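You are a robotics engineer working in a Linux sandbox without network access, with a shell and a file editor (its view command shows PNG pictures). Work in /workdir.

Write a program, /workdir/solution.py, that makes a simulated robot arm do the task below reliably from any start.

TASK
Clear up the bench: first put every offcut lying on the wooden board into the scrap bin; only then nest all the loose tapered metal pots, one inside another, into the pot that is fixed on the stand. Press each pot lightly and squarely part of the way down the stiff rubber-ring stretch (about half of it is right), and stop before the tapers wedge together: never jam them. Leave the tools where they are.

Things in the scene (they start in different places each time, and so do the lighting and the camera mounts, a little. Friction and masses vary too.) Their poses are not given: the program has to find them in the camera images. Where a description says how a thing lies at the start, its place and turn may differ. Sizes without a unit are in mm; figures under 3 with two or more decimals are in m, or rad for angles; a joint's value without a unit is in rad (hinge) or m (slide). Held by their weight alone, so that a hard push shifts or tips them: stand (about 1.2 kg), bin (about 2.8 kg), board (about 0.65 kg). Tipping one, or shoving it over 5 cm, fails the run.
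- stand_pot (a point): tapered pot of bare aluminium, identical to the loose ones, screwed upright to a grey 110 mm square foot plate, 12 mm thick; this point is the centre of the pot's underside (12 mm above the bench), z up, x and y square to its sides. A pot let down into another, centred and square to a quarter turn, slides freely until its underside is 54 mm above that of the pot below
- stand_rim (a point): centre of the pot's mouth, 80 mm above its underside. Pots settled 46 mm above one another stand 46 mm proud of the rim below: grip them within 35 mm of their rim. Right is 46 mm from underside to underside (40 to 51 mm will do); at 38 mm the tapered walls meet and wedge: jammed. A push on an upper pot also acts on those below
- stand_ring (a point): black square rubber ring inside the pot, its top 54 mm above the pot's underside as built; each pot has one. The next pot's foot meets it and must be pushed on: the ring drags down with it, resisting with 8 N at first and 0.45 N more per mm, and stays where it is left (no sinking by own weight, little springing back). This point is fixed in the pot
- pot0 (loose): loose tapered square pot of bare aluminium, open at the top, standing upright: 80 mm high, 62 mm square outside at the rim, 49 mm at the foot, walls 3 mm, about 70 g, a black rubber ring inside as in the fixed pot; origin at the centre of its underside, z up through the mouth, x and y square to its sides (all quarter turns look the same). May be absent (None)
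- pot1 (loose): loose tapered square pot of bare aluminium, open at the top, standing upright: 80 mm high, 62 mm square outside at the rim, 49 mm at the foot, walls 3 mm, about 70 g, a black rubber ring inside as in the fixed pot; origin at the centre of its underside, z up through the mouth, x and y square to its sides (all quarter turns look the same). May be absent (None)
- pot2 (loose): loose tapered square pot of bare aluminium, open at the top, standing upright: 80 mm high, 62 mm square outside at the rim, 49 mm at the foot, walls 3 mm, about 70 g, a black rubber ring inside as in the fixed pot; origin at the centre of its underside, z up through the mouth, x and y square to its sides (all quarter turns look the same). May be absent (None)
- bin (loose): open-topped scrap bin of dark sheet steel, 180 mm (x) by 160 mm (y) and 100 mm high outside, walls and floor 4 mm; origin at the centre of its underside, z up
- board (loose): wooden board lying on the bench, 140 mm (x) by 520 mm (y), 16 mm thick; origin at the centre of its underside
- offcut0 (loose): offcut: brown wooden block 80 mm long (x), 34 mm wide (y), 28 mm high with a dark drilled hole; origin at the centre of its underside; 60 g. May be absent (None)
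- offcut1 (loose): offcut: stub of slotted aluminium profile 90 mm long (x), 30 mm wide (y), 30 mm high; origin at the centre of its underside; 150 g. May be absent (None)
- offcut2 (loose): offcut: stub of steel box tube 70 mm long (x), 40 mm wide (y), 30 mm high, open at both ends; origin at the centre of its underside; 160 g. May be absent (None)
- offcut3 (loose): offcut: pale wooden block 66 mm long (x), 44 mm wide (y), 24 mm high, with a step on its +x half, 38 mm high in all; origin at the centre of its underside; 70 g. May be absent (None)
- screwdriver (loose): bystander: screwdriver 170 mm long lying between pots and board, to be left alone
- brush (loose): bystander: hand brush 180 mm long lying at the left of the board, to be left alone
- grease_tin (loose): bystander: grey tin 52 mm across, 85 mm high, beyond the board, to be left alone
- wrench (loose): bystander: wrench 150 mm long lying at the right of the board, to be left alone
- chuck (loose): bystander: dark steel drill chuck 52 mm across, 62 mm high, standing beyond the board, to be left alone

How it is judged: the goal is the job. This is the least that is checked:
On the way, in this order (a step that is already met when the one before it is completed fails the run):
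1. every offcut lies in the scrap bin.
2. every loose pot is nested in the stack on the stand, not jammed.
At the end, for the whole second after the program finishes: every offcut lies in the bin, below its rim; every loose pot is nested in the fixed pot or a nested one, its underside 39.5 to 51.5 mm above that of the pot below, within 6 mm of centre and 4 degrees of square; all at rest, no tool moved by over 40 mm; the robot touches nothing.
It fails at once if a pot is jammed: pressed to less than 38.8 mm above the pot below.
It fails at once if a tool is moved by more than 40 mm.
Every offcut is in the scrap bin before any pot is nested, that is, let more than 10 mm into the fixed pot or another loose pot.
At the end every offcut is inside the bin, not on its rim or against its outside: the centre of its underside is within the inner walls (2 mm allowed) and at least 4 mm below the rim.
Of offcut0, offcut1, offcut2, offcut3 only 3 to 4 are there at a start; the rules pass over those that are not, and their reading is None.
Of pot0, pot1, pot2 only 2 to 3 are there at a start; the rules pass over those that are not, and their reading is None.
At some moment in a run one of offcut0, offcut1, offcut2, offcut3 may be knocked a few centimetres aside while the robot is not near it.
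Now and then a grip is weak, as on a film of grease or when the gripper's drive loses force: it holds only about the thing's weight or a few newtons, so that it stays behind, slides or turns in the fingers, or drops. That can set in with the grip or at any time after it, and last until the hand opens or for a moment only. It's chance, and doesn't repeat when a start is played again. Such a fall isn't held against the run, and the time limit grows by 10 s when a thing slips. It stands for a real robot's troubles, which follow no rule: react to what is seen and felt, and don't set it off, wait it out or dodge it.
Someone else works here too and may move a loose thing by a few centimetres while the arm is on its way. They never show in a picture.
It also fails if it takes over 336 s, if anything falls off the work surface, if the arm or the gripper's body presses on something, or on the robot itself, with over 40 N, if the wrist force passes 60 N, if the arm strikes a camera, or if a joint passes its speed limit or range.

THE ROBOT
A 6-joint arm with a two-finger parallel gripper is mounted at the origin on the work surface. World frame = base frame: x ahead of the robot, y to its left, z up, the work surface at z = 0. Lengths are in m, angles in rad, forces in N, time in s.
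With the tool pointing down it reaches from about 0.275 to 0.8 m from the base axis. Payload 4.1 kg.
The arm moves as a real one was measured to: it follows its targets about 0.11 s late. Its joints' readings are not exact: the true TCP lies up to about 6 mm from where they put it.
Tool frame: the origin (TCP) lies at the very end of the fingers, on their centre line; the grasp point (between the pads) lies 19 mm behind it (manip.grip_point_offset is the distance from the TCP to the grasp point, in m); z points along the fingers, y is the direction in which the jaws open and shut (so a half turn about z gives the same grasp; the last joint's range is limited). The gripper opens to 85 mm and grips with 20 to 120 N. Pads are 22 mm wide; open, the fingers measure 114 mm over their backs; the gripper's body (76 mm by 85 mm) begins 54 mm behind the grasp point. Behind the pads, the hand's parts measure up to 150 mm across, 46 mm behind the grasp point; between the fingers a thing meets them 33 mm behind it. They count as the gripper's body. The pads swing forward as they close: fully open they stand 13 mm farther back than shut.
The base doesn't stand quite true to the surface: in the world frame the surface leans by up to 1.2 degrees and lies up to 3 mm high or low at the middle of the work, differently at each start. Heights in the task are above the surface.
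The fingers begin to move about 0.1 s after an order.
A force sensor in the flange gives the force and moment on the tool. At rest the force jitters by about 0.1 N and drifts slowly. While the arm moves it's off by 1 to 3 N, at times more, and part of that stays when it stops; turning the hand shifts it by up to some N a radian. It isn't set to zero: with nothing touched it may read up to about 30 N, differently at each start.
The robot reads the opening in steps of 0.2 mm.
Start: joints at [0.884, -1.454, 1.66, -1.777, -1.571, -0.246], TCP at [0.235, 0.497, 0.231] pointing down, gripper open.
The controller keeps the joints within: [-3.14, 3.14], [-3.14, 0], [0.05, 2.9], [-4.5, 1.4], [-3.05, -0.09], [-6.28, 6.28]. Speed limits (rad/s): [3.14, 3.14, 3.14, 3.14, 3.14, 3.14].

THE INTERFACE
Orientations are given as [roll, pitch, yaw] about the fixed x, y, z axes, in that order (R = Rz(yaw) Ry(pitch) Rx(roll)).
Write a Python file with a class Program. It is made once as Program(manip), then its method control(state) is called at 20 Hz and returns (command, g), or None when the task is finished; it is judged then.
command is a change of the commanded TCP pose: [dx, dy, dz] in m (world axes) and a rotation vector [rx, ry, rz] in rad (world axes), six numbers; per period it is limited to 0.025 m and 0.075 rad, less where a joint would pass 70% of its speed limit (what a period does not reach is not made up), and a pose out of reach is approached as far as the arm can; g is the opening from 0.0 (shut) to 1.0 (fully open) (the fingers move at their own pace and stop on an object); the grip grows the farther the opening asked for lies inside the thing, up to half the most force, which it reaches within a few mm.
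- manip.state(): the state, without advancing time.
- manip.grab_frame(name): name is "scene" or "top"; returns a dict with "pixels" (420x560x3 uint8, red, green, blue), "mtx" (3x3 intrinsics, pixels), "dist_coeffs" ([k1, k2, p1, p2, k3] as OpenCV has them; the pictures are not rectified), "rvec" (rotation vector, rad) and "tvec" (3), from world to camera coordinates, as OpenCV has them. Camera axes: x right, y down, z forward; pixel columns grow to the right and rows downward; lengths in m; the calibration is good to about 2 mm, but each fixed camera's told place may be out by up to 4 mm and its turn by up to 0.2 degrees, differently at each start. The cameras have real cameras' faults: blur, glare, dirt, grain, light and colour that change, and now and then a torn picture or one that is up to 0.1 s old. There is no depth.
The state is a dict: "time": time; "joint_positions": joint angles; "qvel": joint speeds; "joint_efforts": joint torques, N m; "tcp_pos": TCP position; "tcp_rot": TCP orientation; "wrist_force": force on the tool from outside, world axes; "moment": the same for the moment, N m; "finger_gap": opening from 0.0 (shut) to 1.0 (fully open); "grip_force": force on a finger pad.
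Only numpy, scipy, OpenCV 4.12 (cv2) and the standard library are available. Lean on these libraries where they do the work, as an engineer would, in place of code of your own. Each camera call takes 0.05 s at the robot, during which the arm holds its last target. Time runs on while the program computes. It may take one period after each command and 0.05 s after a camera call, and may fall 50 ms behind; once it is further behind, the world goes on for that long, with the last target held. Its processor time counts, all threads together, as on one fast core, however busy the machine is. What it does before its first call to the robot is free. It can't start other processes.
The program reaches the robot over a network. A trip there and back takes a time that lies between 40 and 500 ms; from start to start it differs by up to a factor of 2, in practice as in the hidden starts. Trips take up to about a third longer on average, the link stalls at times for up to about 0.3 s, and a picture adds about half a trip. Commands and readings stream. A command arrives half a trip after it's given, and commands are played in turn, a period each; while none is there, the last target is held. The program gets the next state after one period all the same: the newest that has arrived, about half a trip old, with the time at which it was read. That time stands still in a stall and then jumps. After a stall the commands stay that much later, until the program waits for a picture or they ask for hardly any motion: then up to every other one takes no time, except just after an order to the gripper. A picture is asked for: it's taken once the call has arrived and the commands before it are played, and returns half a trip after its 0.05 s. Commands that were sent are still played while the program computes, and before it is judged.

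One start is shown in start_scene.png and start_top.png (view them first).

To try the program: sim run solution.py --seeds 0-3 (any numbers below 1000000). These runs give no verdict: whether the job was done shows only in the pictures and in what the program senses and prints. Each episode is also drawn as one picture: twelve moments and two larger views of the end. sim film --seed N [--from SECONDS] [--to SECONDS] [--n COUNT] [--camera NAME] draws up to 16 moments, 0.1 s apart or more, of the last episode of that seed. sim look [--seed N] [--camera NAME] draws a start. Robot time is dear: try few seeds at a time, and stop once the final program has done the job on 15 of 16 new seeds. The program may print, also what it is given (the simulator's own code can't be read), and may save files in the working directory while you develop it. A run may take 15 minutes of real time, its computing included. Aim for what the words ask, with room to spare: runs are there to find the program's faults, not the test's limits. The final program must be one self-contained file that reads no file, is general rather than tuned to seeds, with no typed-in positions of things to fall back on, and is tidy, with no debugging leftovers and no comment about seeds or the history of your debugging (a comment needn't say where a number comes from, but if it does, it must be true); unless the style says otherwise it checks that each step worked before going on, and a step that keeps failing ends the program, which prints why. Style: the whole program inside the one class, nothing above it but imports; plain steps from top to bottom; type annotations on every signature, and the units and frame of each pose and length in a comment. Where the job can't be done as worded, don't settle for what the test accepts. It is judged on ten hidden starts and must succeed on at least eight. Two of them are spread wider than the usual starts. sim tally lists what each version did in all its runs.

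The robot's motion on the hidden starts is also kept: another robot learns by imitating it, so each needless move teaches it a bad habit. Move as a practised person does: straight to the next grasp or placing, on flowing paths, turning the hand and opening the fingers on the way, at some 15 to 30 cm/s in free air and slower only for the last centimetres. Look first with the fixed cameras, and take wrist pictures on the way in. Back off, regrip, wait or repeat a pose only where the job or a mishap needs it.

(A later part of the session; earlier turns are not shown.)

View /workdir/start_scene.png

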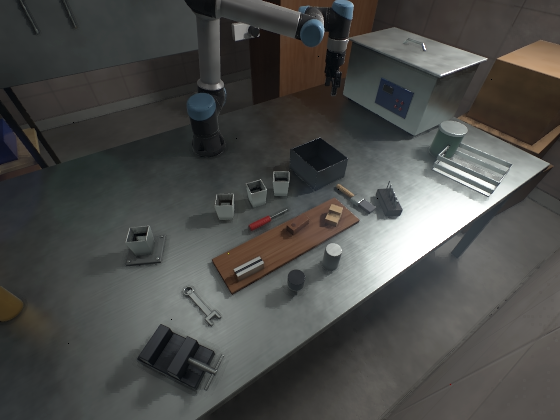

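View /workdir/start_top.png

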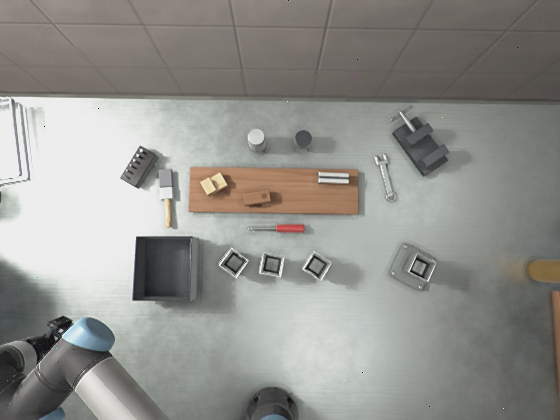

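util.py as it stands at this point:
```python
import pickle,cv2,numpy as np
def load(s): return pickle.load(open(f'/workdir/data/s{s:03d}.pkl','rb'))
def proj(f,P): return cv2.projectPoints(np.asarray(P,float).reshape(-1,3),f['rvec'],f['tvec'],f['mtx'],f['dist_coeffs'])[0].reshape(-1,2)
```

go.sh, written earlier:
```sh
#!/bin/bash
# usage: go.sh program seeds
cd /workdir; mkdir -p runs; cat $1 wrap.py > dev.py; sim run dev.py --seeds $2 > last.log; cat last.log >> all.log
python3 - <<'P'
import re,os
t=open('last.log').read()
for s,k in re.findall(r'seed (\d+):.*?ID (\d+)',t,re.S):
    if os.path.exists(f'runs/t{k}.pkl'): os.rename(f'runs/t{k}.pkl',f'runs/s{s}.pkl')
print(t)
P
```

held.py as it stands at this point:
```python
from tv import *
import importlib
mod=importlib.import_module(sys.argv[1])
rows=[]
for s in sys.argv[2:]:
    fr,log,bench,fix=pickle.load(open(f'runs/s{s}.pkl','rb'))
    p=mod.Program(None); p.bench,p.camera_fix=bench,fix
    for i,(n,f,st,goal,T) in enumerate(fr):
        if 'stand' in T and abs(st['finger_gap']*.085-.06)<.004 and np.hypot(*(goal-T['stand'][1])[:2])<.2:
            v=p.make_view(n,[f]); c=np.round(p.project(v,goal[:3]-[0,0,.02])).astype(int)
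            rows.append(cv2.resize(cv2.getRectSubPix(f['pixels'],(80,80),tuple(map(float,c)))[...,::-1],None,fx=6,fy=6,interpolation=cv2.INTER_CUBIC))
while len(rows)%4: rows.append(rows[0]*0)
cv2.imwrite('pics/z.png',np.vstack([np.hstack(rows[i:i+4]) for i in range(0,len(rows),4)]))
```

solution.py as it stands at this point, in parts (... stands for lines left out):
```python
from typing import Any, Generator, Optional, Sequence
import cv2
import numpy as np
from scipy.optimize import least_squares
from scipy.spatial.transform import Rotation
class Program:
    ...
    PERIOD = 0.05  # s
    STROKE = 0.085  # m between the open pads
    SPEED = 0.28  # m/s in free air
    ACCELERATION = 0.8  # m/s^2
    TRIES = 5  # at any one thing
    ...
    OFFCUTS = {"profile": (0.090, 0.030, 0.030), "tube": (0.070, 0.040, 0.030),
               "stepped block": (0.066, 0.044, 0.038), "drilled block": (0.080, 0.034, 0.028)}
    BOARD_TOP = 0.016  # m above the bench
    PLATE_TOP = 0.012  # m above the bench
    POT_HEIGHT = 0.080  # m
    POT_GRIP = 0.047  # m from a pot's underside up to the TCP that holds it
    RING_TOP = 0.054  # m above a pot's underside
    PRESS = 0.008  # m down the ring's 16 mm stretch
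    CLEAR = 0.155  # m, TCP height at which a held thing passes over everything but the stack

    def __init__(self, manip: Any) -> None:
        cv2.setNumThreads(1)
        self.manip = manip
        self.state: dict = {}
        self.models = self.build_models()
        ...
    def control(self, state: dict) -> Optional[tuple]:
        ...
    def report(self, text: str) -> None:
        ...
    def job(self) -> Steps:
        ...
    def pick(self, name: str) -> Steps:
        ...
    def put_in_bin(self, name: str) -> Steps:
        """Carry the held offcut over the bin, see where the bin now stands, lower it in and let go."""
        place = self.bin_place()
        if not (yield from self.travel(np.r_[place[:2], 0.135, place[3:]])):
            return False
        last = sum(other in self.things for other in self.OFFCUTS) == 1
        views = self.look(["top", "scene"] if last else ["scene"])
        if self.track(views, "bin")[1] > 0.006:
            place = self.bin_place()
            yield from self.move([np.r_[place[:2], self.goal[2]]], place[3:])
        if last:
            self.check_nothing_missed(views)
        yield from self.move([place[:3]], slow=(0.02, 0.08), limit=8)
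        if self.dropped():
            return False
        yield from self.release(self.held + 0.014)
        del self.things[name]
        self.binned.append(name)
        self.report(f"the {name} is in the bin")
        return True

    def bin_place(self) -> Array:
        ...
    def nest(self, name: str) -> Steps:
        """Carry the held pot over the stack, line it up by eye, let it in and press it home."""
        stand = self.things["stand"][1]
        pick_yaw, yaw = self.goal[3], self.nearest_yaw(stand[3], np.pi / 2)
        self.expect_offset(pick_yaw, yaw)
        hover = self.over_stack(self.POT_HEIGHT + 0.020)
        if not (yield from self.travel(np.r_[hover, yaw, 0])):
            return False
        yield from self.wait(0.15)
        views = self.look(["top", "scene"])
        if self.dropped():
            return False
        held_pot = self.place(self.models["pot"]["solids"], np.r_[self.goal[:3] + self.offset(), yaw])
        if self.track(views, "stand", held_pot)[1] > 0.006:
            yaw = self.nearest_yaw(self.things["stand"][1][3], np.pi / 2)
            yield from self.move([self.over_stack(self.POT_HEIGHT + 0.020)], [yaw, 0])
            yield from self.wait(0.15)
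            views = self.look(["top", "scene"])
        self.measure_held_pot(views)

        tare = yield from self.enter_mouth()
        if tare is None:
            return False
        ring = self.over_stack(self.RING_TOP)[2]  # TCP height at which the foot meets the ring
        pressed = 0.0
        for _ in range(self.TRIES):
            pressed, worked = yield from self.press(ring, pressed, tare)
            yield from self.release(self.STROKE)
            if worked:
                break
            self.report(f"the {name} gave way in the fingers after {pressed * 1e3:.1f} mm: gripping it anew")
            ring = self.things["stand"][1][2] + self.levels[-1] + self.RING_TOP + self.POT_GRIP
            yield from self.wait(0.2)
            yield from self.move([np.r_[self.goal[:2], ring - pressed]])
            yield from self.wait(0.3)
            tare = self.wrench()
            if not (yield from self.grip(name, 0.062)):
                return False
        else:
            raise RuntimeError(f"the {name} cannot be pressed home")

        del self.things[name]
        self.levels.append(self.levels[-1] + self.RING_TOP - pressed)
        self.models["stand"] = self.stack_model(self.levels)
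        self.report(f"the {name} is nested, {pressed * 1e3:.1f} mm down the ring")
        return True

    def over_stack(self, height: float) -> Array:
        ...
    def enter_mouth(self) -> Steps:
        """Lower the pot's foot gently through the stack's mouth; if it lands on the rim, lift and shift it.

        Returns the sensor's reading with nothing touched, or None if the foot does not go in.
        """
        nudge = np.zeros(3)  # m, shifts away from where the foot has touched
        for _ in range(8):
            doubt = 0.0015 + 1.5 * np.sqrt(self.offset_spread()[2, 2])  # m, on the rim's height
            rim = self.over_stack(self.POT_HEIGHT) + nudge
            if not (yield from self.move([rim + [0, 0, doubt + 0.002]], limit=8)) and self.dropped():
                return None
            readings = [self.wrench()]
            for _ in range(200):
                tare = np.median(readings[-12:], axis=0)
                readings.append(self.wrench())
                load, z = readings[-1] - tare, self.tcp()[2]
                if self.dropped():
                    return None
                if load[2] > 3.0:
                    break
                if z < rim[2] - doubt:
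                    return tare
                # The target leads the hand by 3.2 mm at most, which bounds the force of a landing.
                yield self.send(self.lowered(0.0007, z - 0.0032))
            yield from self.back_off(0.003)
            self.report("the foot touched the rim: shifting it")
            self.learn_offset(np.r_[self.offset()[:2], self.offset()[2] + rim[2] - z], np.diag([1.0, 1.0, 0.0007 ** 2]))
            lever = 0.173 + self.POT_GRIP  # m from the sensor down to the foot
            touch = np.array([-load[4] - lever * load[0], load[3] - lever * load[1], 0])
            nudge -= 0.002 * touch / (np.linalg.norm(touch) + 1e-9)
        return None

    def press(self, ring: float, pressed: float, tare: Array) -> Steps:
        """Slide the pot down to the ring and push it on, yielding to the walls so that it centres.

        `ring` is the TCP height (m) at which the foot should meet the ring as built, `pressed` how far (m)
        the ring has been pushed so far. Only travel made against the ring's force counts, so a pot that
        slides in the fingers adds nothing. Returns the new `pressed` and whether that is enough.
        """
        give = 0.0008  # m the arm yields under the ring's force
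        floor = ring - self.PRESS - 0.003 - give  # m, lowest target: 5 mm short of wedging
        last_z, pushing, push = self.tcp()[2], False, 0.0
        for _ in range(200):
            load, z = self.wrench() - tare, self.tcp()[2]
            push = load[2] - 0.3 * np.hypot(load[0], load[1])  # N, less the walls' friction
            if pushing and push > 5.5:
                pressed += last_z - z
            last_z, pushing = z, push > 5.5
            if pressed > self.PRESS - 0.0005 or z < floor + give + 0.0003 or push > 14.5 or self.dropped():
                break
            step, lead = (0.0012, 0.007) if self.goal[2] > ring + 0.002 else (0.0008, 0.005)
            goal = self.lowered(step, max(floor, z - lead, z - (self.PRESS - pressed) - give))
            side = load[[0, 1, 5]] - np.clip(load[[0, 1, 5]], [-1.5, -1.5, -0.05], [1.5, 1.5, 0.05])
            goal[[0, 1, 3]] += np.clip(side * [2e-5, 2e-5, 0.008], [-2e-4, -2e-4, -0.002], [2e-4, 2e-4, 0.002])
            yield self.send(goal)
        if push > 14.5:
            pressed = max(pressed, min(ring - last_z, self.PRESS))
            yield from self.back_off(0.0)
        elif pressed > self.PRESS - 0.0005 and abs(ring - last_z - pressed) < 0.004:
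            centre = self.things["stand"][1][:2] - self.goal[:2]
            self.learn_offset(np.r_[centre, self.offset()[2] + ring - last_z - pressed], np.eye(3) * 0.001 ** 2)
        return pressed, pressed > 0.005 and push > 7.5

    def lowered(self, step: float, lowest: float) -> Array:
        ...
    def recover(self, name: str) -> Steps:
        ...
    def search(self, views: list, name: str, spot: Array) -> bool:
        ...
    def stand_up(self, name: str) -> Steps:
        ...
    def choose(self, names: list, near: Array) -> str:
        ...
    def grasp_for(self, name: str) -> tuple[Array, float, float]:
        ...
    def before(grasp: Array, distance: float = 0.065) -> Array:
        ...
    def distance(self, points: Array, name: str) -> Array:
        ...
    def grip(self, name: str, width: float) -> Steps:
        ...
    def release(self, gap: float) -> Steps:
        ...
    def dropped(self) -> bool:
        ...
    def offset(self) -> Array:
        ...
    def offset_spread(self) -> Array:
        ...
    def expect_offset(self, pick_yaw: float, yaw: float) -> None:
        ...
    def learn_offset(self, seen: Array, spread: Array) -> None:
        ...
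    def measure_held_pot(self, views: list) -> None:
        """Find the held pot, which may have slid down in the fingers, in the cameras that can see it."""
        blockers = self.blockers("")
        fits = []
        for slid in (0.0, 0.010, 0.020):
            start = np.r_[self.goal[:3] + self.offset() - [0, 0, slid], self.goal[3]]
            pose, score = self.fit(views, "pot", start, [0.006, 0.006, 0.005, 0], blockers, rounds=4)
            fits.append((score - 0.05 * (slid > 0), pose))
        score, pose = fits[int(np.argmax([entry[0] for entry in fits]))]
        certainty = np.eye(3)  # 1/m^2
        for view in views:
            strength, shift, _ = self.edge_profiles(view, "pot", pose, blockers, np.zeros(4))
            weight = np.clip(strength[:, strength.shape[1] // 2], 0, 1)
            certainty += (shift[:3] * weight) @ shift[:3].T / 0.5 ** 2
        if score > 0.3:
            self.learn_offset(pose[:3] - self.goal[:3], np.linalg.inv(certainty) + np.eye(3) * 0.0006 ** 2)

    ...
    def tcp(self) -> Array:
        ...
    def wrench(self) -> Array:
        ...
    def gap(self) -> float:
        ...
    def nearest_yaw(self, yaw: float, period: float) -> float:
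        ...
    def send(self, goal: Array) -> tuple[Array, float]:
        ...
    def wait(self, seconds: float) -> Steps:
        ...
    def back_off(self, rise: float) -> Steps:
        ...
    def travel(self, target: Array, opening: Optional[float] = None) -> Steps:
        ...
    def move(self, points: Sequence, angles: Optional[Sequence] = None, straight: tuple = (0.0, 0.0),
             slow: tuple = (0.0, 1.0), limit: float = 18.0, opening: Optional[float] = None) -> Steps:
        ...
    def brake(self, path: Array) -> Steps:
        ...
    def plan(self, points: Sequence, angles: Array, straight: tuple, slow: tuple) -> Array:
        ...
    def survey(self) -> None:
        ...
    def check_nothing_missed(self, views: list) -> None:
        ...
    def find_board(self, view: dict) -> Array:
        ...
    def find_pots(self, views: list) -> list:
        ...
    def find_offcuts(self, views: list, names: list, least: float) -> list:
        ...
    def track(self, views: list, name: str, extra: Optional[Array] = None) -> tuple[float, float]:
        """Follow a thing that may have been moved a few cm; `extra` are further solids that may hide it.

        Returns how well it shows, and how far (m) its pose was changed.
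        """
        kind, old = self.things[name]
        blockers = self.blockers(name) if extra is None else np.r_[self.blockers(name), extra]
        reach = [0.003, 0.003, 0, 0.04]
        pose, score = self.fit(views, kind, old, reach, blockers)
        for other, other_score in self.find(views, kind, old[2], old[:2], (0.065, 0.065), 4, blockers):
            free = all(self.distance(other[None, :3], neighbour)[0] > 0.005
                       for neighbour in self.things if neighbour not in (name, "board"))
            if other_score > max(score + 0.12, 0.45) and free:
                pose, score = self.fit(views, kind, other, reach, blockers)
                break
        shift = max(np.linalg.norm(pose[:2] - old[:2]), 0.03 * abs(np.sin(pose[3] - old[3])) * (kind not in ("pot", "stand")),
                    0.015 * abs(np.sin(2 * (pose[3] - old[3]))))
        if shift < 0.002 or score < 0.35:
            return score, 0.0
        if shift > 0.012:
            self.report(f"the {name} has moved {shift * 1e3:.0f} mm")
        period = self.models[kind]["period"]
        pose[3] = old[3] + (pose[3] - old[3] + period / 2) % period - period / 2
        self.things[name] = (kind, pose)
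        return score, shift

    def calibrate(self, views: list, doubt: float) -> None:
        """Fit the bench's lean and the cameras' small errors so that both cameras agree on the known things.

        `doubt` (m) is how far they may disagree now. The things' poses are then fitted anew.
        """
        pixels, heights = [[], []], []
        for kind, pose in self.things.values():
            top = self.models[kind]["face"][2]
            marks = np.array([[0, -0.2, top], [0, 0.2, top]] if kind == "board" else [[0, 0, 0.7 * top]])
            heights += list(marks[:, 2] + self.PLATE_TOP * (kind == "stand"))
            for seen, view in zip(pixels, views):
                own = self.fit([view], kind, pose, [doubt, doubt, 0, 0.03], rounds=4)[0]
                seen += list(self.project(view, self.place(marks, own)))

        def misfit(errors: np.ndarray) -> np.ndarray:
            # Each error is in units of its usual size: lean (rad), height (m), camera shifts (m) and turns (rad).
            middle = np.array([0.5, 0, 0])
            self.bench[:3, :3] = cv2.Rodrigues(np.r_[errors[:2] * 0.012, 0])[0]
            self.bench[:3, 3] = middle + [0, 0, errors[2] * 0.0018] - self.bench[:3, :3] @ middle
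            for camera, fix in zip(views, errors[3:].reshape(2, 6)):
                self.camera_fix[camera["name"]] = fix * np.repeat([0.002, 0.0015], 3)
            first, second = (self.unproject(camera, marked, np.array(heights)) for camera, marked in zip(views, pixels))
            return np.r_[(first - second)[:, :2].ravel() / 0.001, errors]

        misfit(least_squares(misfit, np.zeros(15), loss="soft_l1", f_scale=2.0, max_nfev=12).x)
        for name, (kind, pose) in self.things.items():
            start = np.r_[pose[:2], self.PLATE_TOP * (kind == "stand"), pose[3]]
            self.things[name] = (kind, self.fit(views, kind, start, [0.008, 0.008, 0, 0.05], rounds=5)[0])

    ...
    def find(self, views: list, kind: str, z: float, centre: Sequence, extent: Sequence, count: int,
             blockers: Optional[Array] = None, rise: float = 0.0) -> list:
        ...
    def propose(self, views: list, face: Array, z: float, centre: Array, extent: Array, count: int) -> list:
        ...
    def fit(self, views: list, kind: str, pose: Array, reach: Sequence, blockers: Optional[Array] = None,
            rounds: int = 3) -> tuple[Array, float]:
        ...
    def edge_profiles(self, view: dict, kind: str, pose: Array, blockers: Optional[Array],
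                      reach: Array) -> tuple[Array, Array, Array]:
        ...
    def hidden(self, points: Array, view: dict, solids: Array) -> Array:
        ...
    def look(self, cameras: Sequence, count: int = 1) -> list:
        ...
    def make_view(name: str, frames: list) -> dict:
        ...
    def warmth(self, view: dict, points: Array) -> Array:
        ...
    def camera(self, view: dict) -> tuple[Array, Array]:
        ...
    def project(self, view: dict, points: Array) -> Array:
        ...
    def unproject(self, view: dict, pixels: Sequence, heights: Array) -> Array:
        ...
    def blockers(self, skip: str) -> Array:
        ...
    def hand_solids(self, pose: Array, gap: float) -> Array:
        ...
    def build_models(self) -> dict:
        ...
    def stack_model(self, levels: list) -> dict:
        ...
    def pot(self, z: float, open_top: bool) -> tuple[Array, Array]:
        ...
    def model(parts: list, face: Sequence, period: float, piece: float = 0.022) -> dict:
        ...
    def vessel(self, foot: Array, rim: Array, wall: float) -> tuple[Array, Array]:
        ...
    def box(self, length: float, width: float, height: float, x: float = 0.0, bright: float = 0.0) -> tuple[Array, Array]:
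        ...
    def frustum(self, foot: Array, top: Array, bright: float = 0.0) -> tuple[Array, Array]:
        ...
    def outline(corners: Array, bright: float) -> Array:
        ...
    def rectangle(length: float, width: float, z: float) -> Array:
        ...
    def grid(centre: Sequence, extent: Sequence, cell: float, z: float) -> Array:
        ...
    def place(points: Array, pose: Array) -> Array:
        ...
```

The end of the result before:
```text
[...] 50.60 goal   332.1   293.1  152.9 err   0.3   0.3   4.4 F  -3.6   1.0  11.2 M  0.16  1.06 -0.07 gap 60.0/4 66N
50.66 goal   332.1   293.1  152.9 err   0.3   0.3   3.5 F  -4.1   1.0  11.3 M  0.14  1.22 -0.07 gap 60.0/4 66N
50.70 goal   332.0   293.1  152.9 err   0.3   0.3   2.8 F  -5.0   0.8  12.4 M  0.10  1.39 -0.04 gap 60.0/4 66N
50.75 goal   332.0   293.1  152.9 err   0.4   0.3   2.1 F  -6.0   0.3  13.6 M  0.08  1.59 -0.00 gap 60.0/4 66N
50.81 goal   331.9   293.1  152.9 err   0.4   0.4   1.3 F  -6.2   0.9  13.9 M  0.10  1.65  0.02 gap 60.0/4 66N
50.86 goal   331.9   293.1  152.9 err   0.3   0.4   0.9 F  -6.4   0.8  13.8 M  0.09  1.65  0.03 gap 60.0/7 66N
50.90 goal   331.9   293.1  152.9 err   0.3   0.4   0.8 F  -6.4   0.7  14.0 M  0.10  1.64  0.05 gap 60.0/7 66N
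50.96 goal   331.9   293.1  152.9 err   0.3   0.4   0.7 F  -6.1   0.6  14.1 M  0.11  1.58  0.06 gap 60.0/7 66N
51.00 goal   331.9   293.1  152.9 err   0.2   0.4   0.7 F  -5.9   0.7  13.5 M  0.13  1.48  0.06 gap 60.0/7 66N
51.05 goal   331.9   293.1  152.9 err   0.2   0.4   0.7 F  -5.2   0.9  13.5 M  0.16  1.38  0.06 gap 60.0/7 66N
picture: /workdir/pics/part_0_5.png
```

```bash
cd /workdir; python3 - <<'E'
s=open('solution.py').read()
def rep(a,b):
    global s
    assert s.count(a)==1,(s.count(a),a); s=s.replace(a,b)
rep('''    CLEAR = 0.155''','''    LEVER = 0.25  # m from the force sensor's origin down to a held pot's foot
    CLEAR = 0.155''')
rep('''            lever = 0.173 + self.POT_GRIP  # m from the sensor down to the foot
            touch = np.array([-load[4] - lever * load[0], load[3] - lever * load[1], 0])''','''            touch = np.array([-load[4] - self.LEVER * load[0], load[3] - self.LEVER * load[1], 0])  # its side of the foot''')
rep('''            side = load[[0, 1, 5]] - np.clip(load[[0, 1, 5]], [-1.5, -1.5, -0.05], [1.5, 1.5, 0.05])
            goal[[0, 1, 3]] += np.clip(side * [2e-5, 2e-5, 0.008], [-2e-4, -2e-4, -0.002], [2e-4, 2e-4, 0.002])
''','''            side = np.array([-load[4] / self.LEVER, load[3] / self.LEVER, load[5]])  # N, N, N m; moments jitter least
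            slack = np.array([0.4, 0.4, 0.03]) + np.array([0.08, 0.08, 0.002]) * max(load[2], 0)
            most = np.array([0.00025, 0.00025, 0.002])  # m, m, rad a period
            goal[[0, 1, 3]] += np.clip((side - np.clip(side, -slack, slack)) * [4e-5, 4e-5, 0.012], -most, most)
''')
rep('''        if self.dropped():
            return False
        yield from self.release(self.held + 0.014)''','''        yield from self.release(self.held + 0.014)''')
rep("/ 0.5 ** 2","/ 0.6 ** 2"); rep("np.eye(3) * 0.0006 ** 2","np.eye(3) * 0.0009 ** 2")
a=s.index("        reach = [0.003, 0.003, 0, 0.04]\n        pose, score = self.fit(views, kind, old"); b=s.index("    def calibrate")
s=s[:a]+'''        reach = [0.003, 0.003, 0, 0.04]
        pose, score = self.fit(views, kind, old, reach, blockers)
        for other, other_score in self.find(views, kind, old[2], old[:2], (0.065, 0.065), 4, blockers):
            free = all(self.distance(other[None, :3], neighbour)[0] > 0.005
                       for neighbour in self.things if neighbour not in (name, "board"))
            if other_score > max(score + 0.12, 0.45) and free:
                pose, score = self.fit(views, kind, other, reach, blockers)
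                break
        period = self.models[kind]["period"]
        turn = (pose[3] - old[3] + period / 2) % period - period / 2
        shift = max(np.linalg.norm(pose[:2] - old[:2]), 0.03 * abs(np.sin(turn)))
        if shift < (0.007 if name == "stand" else 0.002) or score < 0.35:
            return score, 0.0  # the pose fitted with both cameras and nothing in the way is the better one
        if shift > 0.012:
            self.report(f"the {name} has moved {shift * 1e3:.0f} mm")
            if name in self.OFFCUTS and self.distance(pose[None, :3] * [1, 1, -1], "board")[0] > -0.008:
                return 0.0, 0.0  # it may have tipped off the board: its height must be found anew
        self.things[name] = (kind, np.r_[pose[:3], old[3] + turn])
        return score, shift

'''+s[b:]
rep('''        if self.track(views, "stand", held_pot)[1] > 0.006:''','''        if self.track(views, "stand", held_pot)[1] > 0:''')
open('solution.py','w').write(s)
E
cat > ver.py <<'E'
from util import *
import sys
from solution import Program
np.set_printoptions(precision=1,suppress=True)
ims=[]
for s in sys.argv[1:]:
    fr,log,bench,fix=pickle.load(open(f'runs/s{s}.pkl','rb'))
    p=Program(None); p.bench,p.camera_fix=bench,fix; p.state=fr[-1][2]; p.goal=fr[-1][3]; p.things=fr[-1][4]
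    V=[p.make_view(n,[f]) for n,f,*_ in fr[-2:]]
    n=len({k for f in fr for k in f[4] if k.startswith('pot')}); B=p.blockers('stand')
    st=p.things['stand'][1]; g=[.046]*n
    def sc(g,reach):
        p.models['stand']=p.stack_model([0.]+list(np.cumsum(g))); return p.fit(V,'stand',st,reach,B,rounds=3 if any(reach) else 1)
    for it in range(2):
        for i in range(n):
            c=np.arange(-.008,.0081,.0005); L=np.cumsum(g); r=[]
            for d in c:
                l=L.copy(); l[i]+=d; r.append(sc(np.diff(np.r_[0,l]),[0,0,0,0])[1])
            L[i]+=c[np.argmax(r)]; g=np.diff(np.r_[0,L])
    q,c=sc(g,[.003,.003,0,.03])
    F=np.array([l[0]['wrist_force'] for l in log])
    print(s,'gaps',np.array(g)*1e3,'stand shift',(q-st)*[1e3,1e3,1e3,57.3],'score %.2f'%c,'t %.0f'%p.state['time'])
    a=cv2.resize(fr[-2][1]['pixels'][110:340,80:490,::-1],None,fx=1.25,fy=1.25,interpolation=cv2.INTER_CUBIC)
    c=p.project(V[1],st[:3]+[0,0,.1]); b=cv2.resize(cv2.getRectSubPix(fr[-1][1]['pixels'],(60,96),tuple(map(float,c)))[...,::-1],(180,a.shape[0]),interpolation=cv2.INTER_CUBIC)
    im=np.hstack([a,b]); cv2.putText(im,s,(5,22),0,.8,(0,0,255),2); ims.append(im)
while len(ims)%3: ims.append(ims[0]*0)
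cv2.imwrite('pics/z.png',np.vstack([np.hstack(ims[i:i+3]) for i in range(0,len(ims),3)]))
E
python3 ver.py 2 3 4 5; time ./go.sh solution.py 6-13;  python3 ver.py 6 7 8 9 10 11 12 13
```

View /workdir/pics/z.png

```text
2 gaps [40.5 46.5 52.5] stand shift [ 0.1 -0.6  0.  -1.4] score 0.66 t 68
3 gaps [38.5 53. ] stand shift [-0.2  1.2  0.  -1.7] score 0.49 t 52
4 gaps [39.  54.5] stand shift [-0.4  0.2  0.   1.3] score 0.64 t 51
5 gaps [42.5 45.5 49.5] stand shift [ 0.4 -0.7  0.  -0.1] score 0.48 t 65
seed 6: ran (86.04 s, 1.91 s of it while the program computed)
  peaks (forces smoothed over 0.04 s; joint_speed as a share of its limit): {'wrist_N': 17.25, 'joint_speed': 0.54}; upsets: ['offcut0 knocked at 20.5 s']
  printed:
    ID 03059886
      0.4 s  found board, bin, stand, pot 1, pot 2, pot 3, tube, profile, stepped block, drilled block
      6.1 s  the grip was lost
      6.3 s  looking for the profile again
          track profile 0.89 [-3.6 -1.1  0.   0.4]
     11.6 s  the grip was lost
     11.8 s  looking for the profile again
          track profile 0.95 [-3.5  0.7  0.   0.3]
     20.4 s  the profile is in the bin
     28.9 s  the stepped block is in the bin
     37.6 s  the tube is in the bin
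     40.9 s  the drilled block has moved 59 mm
          track drilled block 0.79 [15.2 57.2  0.   9.6]
     47.9 s  the drilled block is in the bin
          track stand 0.52 [0. 0. 0. 0.]
          KF prior [ 0.  0. -2.] seen [-3.3 -1.6 -4.7] sd [1.5 1.  2.2] -> [-2.4 -1.  -2.8] sd [1.3 0.9 1.3]
          press 6.0 True by height 6.0 load [ 0.47  0.19 -0.66 -0.02] yield [-0.  -0.1 -0.4]
     59.3 s  the pot 2 is nested, 6.0 mm down the ring
          track stand 0.51 [0. 0. 0. 0.]
          KF prior [-2.4 -1.8 -2.7] seen [-2.7 -4.1 -3.8] sd [1.3 1.  1.8] -> [-2.7 -3.5 -3.1] sd [1.  0.9 1.2]
          KF prior [-2.7 -3.5 -3.1] seen [-2.2 -4.1 -2.8] sd [1. 1. 1.] -> [-2.4 -3.8 -2.9] sd [0.7 0.7 0.7]
          press 7.5 True by height 7.9 load [-0.8   1.97 12.96 -0.13] yield [-0.5  0.5 -0.7]
     71.2 s  the pot 3 is nested, 7.5 mm down the ring
          track stand 0.47 [0. 0. 0. 0.]
          KF prior [-2.3 -0.  -2.9] seen [-1.8  1.6 -4.2] sd [1.1 1.  1.5] -> [-2.   1.3 -3.4] sd [0.8 0.9 0.9]
          KF prior [-2.   1.3 -3.4] seen [-1.7  1.3 -3.1] sd [1. 1. 1.] -> [-1.9  1.3 -3.3] sd [0.6 0.6 0.7]
          press 7.5 True by height 7.9 load [-0.73  0.95 13.17 -0.09] yield [-0.3  0.  -0.4]
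     83.5 s  the pot 1 is nested, 7.5 mm down the ring
     84.1 s  done: 4 offcuts in the bin, 3 pots nested
seed 7: ran (66.13 s, 1.57 s of it while the program computed)
  peaks (forces smoothed over 0.04 s; joint_speed as a share of its limit): {'wrist_N': 13.71, 'joint_speed': 0.44}; upsets: ['offcut1 knocked at 33.8 s']
  printed:
    ID 01734101
      0.4 s  found board, bin, stand, pot 1, pot 2, tube, profile, stepped block, drilled block
      9.2 s  the drilled block is in the bin
          track tube 1.23 [ 2.7 -1.4  0.   0.7]
     16.6 s  the tube is in the bin
          track stepped block 0.71 [ 1.6 -3.2  0.  -0.7]
     24.4 s  the stepped block is in the bin
          track profile 0.99 [ 1.  -1.9  0.  -0.6]
     32.7 s  the profile is in the bin
          KF prior [ 0.  0. -2.] seen [-0.4  1.1 -5.7] sd [11.3 16.3 11.5] -> [ 0.8 -0.6 -3.4] sd [1.3 1.6 1.2]
          press 7.1 True by height 8.4 load [ 0.84  0.24 13.65  0.03] yield [ 0.5 -0.8 -0.1]
     50.9 s  the pot 2 is nested, 7.1 mm down the ring
          track stand 0.54 [0. 0. 0. 0.]
          KF prior [ 0.5 -0.4 -3.1] seen [ 6.4 -8.  -1.6] sd [ 8.3 11.9  7.7] -> [ 1.4 -1.2 -4.6] sd [1.2 1.6 1.1]
          KF prior [ 1.4 -1.2 -4.6] seen [ 1.1 -0.7 -5.2] sd [1. 1. 1.] -> [ 1.2 -0.8 -5. ] sd [0.7 0.8 0.7]
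          press 7.5 True by height 7.0 load [ 1.57 -0.46 11.3   0.15] yield [ 0.3 -0.5 -0.2]
     63.8 s  the pot 1 is nested, 7.5 mm down the ring
     64.4 s  done: 4 offcuts in the bin, 2 pots nested
seed 8: ran (65.7 s, 1.73 s of it while the program computed)
  peaks (forces smoothed over 0.04 s; joint_speed as a share of its limit): {'wrist_N': 12.43, 'joint_speed': 0.36}; upsets: ['bin was moved 16 mm at 7.5 s', 'offcut2 knocked at 16.1 s']
  printed:
    ID 00189662
      0.4 s  found board, bin, stand, pot 1, pot 2, pot 3, tube, profile, drilled block
      8.1 s  the bin has moved 16 mm
          track bin 1.16 [ 6.1 14.5  0.  -1. ]
      9.4 s  the tube is in the bin
     18.5 s  the drilled block is in the bin
          track bin 1.00 [ 1.3 -2.3  0.  -0.8]
     28.8 s  the profile is in the bin
          track stand 0.52 [0. 0. 0. 0.]
          KF prior [ 0.  0. -2.] seen [ 2.2 -1.4 -0.3] sd [1.9 1.  2.3] -> [ 1.4 -1.3 -1.4] sd [1.3 0.9 1.3]
          KF prior [ 1.4 -1.3 -1.4] seen [ 1.9 -1.9 -1.9] sd [1. 1. 1.] -> [ 1.7 -1.6 -1.7] sd [0.8 0.7 0.8]
          press 7.5 True by height 7.0 load [ 1.25  0.11 12.14  0.19] yield [-0.5  0.6 -0.2]
     40.5 s  the pot 3 is nested, 7.5 mm down the ring
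          track stand 0.50 [0. 0. 0. 0.]
          KF prior [ 1.1 -1.7 -1.7] seen [ 3.8 -1.1  1.1] sd [1.7 1.  2. ] -> [ 1.9 -1.3 -1.2] sd [1.  0.8 1. ]
          KF prior [ 1.9 -1.3 -1.2] seen [ 2.1 -2.  -1.4] sd [1. 1. 1.] -> [ 2.  -1.6 -1.3] sd [0.7 0.6 0.7]
          press 7.6 True by height 7.3 load [-0.36  0.21 11.24 -0.02] yield [-0.2  0.7  0. ]
     51.2 s  the pot 2 is nested, 7.6 mm down the ring
          track stand 0.47 [0. 0. 0. 0.]
          KF prior [ 1.8 -1.5 -1.5] seen [ 2.6 -1.1 -0.9] sd [1.4 1.  1.6] -> [ 2.1 -1.3 -1.4] sd [0.9 0.8 0.9]
          KF prior [ 2.1 -1.3 -1.4] seen [ 2.1 -1.4 -1.6] sd [1. 1. 1.] -> [ 2.1 -1.3 -1.5] sd [0.7 0.6 0.7]
          press 7.6 True by height 7.3 load [-1.03  1.03 11.88 -0.1 ] yield [-0.   0.1 -0.1]
     63.3 s  the pot 1 is nested, 7.6 mm down the ring
     63.9 s  done: 3 offcuts in the bin, 3 pots nested
seed 9: ran (77.61 s, 1.78 s of it while the program computed)
  peaks (forces smoothed over 0.04 s; joint_speed as a share of its limit): {'wrist_N': 12.86, 'joint_speed': 0.31}; upsets: ['bin was moved 22 mm at 8.4 s', 'offcut3 knocked at 40.5 s']
  printed:
    ID 03143325
      0.4 s  found board, bin, stand, pot 1, pot 2, pot 3, profile, stepped block, drilled block
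      8.9 s  the bin has moved 22 mm
          track bin 1.28 [-19.3 -10.6   0.   -0. ]
     10.3 s  the stepped block is in the bin
     14.9 s  the grip was lost
     15.1 s  looking for the profile again
     23.0 s  the profile is in the bin
     31.6 s  the drilled block is in the bin
          KF prior [ 0.  0. -2.] seen [-0.4  0.3 -5.1] sd [1.5 1.9 2.1] -> [ 0.1 -0.3 -3.4] sd [1.3 1.2 1.2]
     41.2 s  the foot touched the rim: shifting it
          KF prior [ 0.1 -0.3 -3.4] seen [ 0.1 -0.3 -0.9] sd [1.e+03 1.e+03 7.e-01] -> [ 0.5 -0.9 -1.5] sd [1.3 1.2 0.6]
          press 7.4 True by height 5.5 load [ 0.65 -1.26 12.23  0.02] yield [-0.8 -0.3 -0.3]
     52.5 s  the pot 1 is nested, 7.4 mm down the ring
          KF prior [ 0.4 -0.5 -1.6] seen [-4.9  6.6 -9.7] sd [ 9.1 11.5  9. ] -> [ 1.  -1.1 -2.5] sd [1.1 1.3 1. ]
          KF prior [ 1.  -1.1 -2.5] seen [ 1.9 -1.  -1.3] sd [1. 1. 1.] -> [ 1.6 -1.2 -1.9] sd [0.7 0.8 0.7]
          press 7.5 True by height 8.7 load [-0.89  0.37 12.3   0.05] yield [-0.9 -0.1  0. ]
     63.1 s  the pot 3 is nested, 7.5 mm down the ring
          KF prior [ 1.1 -0.9 -1.7] seen [-3.6  4.6 -6.8] sd [ 8.6 10.8  7.8] -> [ 1.1 -1.2 -2.1] sd [1.  1.1 0.9]
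          KF prior [ 1.1 -1.2 -2.1] seen [ 1.5 -1.2 -1.1] sd [1. 1. 1.] -> [ 1.3 -1.3 -1.7] sd [0.7 0.7 0.6]
          press 7.6 True by height 8.5 load [-1.300e+00 -5.600e-01  1.103e+01  1.000e-02] yield [-0.4  0.   0. ]
     75.1 s  the pot 2 is nested, 7.6 mm down the ring
     75.8 s  done: 3 offcuts in the bin, 3 pots nested
seed 10: ran (67.13 s, 2.45 s of it while the program computed)
  peaks (forces smoothed over 0.04 s; joint_speed as a share of its limit): {'wrist_N': 12.73, 'joint_speed': 0.46}; upsets: ['offcut1 knocked at 16.8 s']
  printed:
    ID 02172898
      0.5 s  found board, bin, stand, pot 1, pot 2, tube, profile, drilled block
      6.8 s  the grip was lost
      7.0 s  looking for the drilled block again
          track drilled block 0.97 [0.1 2.8 0.  0.2]
     16.0 s  the drilled block is in the bin
     23.6 s  the tube is in the bin
     26.7 s  the profile has moved 44 mm
          track profile 0.00 [0. 0. 0. 0.]
     26.7 s  the profile is not where it was
     26.7 s  looking for the profile again
          track profile 0.38 [4.7 4.4 0.  1.9]
     31.8 s  found it: profile at [ 0.704 -0.14   0.016  2.047]
     42.2 s  the profile is in the bin
          KF prior [ 0.  0. -2.] seen [-5.5 -2.1 -2.1] sd [2.  1.1 2.8] -> [-4.8 -1.8 -1.7] sd [1.5 0.9 1.4]
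          KF prior [-4.8 -1.8 -1.7] seen [-4.6 -2.6 -2.6] sd [1. 1. 1.] -> [-4.7 -2.2 -2.3] sd [0.8 0.7 0.8]
          press 7.5 True by height 6.6 load [-1.41  0.04 11.31  0.03] yield [-0.2  0.9 -0.1]
     53.7 s  the pot 2 is nested, 7.5 mm down the ring
          KF prior [-3.7  0.  -2.2] seen [-1.8  0.  -0.4] sd [1.9 1.  2.4] -> [-3.1  0.  -2. ] sd [1.1 0.8 1.1]
          KF prior [-3.1  0.  -2. ] seen [-2.5 -0.4 -3.5] sd [1. 1. 1.] -> [-2.9 -0.2 -2.7] sd [0.7 0.6 0.7]
          press 7.5 True by height 6.1 load [ 1.300e-01  7.500e-01  1.099e+01 -1.000e-02] yield [-0.7  0.4 -0. ]
     64.6 s  the pot 1 is nested, 7.5 mm down the ring
     65.2 s  done: 3 offcuts in the bin, 2 pots nested
seed 11: ran (63.98 s, 1.64 s of it while the program computed)
  peaks (forces smoothed over 0.04 s; joint_speed as a share of its limit): {'wrist_N': 15.47, 'joint_speed': 0.45}; upsets: ['offcut3 knocked at 30.3 s']
  printed:
    ID 04805646
      0.4 s  found board, bin, stand, pot 1, pot 2, pot 3, tube, stepped block, drilled block
      9.9 s  the drilled block is in the bin
     19.0 s  the tube is in the bin
     29.2 s  the stepped block is in the bin
          KF prior [ 0.  0. -2.] seen [-4.1 -0.9 -5.2] sd [8.8 1.9 8.4] -> [-1.  -1.3 -2.2] sd [1.7 1.  1.4]
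          press 8.0 True by height 8.6 load [ 0.27  0.    0.17 -0.01] yield [ 0.8 -0.3 -0.6]
     40.1 s  the pot 2 is nested, 8.0 mm down the ring
          track stand 0.54 [0. 0. 0. 0.]
          KF prior [-0.5 -1.4 -2.1] seen [-3.6 -1.2 -5.2] sd [8.2 1.8 7.3] -> [-0.5 -1.7 -2.4] sd [1.4 0.9 1.3]
          KF prior [-0.5 -1.7 -2.4] seen [-0.5 -1.8 -0.4] sd [1. 1. 1.] -> [-0.2 -1.8 -1.3] sd [0.8 0.7 0.7]
          press 7.6 True by height 9.6 load [-0.99  1.25 12.32 -0.08] yield [ 0.   0.1 -0. ]
     50.0 s  the pot 1 is nested, 7.6 mm down the ring
          track pot 3 0.53 [0. 0. 0. 0.]
          track stand 0.54 [0. 0. 0. 0.]
          KF prior [-0.3 -1.6 -1.5] seen [-2.3 -1.5 -4.3] sd [9.1 1.8 7.4] -> [ 0.  -1.8 -1.9] sd [1.2 0.8 1. ]
          KF prior [ 0.  -1.8 -1.9] seen [ 0.  -1.8 -0.1] sd [1. 1. 1.] -> [ 0.2 -1.8 -1. ] sd [0.7 0.6 0.7]
          press 7.8 True by height 9.6 load [-0.18  0.23 12.65 -0.08] yield [ 0.  0. -0.]
     61.5 s  the pot 3 is nested, 7.8 mm down the ring
     62.1 s  done: 3 offcuts in the bin, 3 pots nested
seed 12: ran (59.23 s, 1.95 s of it while the program computed)
  peaks (forces smoothed over 0.04 s; joint_speed as a share of its limit): {'wrist_N': 13.17, 'joint_speed': 0.49}; upsets: ['offcut0 knocked at 23.3 s']
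  printed:
    ID 02783799
      0.4 s  found board, bin, stand, pot 1, pot 2, tube, stepped block, drilled block
     10.1 s  the stepped block is in the bin
     14.4 s  the grip was lost
     14.6 s  looking for the drilled block again
     22.2 s  the drilled block is in the bin
     27.2 s  the grip was lost
     27.4 s  looking for the tube again
     36.1 s  the tube is in the bin
          KF prior [ 0.  0. -2.] seen [ 1.2 -1.7  0.5] sd [1.6 1.5 2. ] -> [ 0.5 -1.  -1.1] sd [1.3 1.2 1.3]
          KF prior [ 0.5 -1.  -1.1] seen [ 0.4  0.1 -2.1] sd [1. 1. 1.] -> [ 0.2 -0.3 -1.8] sd [0.8 0.8 0.8]
          press 7.6 True by height 6.6 load [ 0.4  -2.09 13.6   0.07] yield [ 0.1 -1.1  0.8]
     46.2 s  the pot 2 is nested, 7.6 mm down the ring
          KF prior [-0.  -0.4 -1.8] seen [ 3.2 -0.9 -1.1] sd [1.5 1.5 1.9] -> [ 1.8  0.  -1.9] sd [1. 1. 1.]
          KF prior [ 1.8  0.  -1.9] seen [ 2.1  0.  -2.4] sd [1. 1. 1.] -> [ 1.9  0.  -2.1] sd [0.7 0.7 0.7]
          press 7.6 True by height 7.1 load [-0.55 -1.37 13.21  0.08] yield [-0.4  0.   0. ]
     56.8 s  the pot 1 is nested, 7.6 mm down the ring
     57.4 s  done: 3 offcuts in the bin, 2 pots nested
seed 13: ran (63.98 s, 1.69 s of it while the program computed)
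  peaks (forces smoothed over 0.04 s; joint_speed as a share of its limit): {'wrist_N': 13.4, 'joint_speed': 0.51}; upsets: ['bin was moved 32 mm at 8.2 s', 'offcut1 knocked at 50.0 s']
  printed:
    ID 01762146
      0.5 s  found board, bin, stand, pot 1, pot 2, pot 3, tube, profile, stepped block
          track stepped block 0.69 [-1.2 -1.8  0.   0.9]
      9.3 s  the bin has moved 32 mm
          track bin 1.22 [-18.6 -25.6   0.   -0.1]
     10.8 s  the stepped block is in the bin
     18.0 s  the tube is in the bin
     27.6 s  the profile is in the bin
          KF prior [ 0.  0. -2.] seen [ 1.7 -0.1 -3.5] sd [11.6 13.2 10.6] -> [ 1.6 -0.1 -2.9] sd [1.6 1.4 1.3]
          KF prior [ 1.6 -0.1 -2.9] seen [ 2.4  1.6 -4.6] sd [1. 1. 1.] -> [ 1.8  1.  -3.9] sd [0.8 0.8 0.8]
          press 7.5 True by height 5.8 load [ 2.530e+00 -8.800e-01  1.328e+01 -1.000e-02] yield [-0.8 -1.7  0.1]
     38.8 s  the pot 2 is nested, 7.5 mm down the ring
          KF prior [ 1.4 -0.5 -3.5] seen [ -5.    6.4 -11.3] sd [11.2 12.8  9.6] -> [ 1.8 -1.3 -4.3] sd [1.2 1.4 1. ]
          KF prior [ 1.8 -1.3 -4.3] seen [ 1.4  0.2 -7.2] sd [1. 1. 1.] -> [ 1.2 -0.1 -5.8] sd [0.7 0.8 0.7]
          press 7.5 True by height 4.6 load [-0.77 -2.85 12.25 -0.09] yield [ 0.4 -1.5 -0.5]
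     49.8 s  the pot 3 is nested, 7.5 mm down the ring
          KF prior [ 1.5  0.6 -4.8] seen [-3.1  5.5 -9.9] sd [11.3 12.9  9. ] -> [ 1.6  0.3 -5.4] sd [1.  1.1 0.9]
          KF prior [ 1.6  0.3 -5.4] seen [ 2.1  0.3 -8.2] sd [1. 1. 1.] -> [ 1.7  0.4 -6.6] sd [0.7 0.7 0.7]
          press 7.6 True by height 4.8 load [-1.13 -1.29 11.79 -0.1 ] yield [-0.6  0.  -0.2]
     61.5 s  the pot 1 is nested, 7.6 mm down the ring
     62.0 s  done: 3 offcuts in the bin, 3 pots nested
seed 6 drawn, picture: /workdir/pics/film_40_6.png
seed 7 drawn, picture: /workdir/pics/film_40_7.png
seed 8 drawn, picture: /workdir/pics/film_40_8.png
seed 9 drawn, picture: /workdir/pics/film_40_9.png
seed 10 drawn, picture: /workdir/pics/film_40_10.png
seed 11 drawn, picture: /workdir/pics/film_40_11.png
seed 12 drawn, picture: /workdir/pics/film_40_12.png
seed 13 drawn, picture: /workdir/pics/film_40_13.png
8 run

6 gaps [41.5 59.5 39. ] stand shift [ 1.   0.2  0.  -0.2] score 0.54 t 85
7 gaps [54.5 38.5] stand shift [-0.3  0.2  0.   0.1] score 0.66 t 65
8 gaps [43.5 39.  57.5] stand shift [ 0.1 -0.4  0.   0.8] score 0.54 t 64
9 gaps [40.  47.  51.5] stand shift [ 0.7 -1.1  0.   1.3] score 0.71 t 76
10 gaps [33.5 61.5] stand shift [ 0.2 -0.2  0.   1. ] score 0.54 t 66
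11 gaps [38.  62.  36.5] stand shift [0.4 0.2 0.  1.1] score 0.56 t 63
12 gaps [40.5 51.5] stand shift [ 0.6 -1.5  0.   0. ] score 0.69 t 58
13 gaps [41.5 48.  51.5] stand shift [ 1.3 -2.4  0.   1.1] score 0.74 t 63

real	3m44.896s
user	0m0.052s
sys	0m0.021s
```

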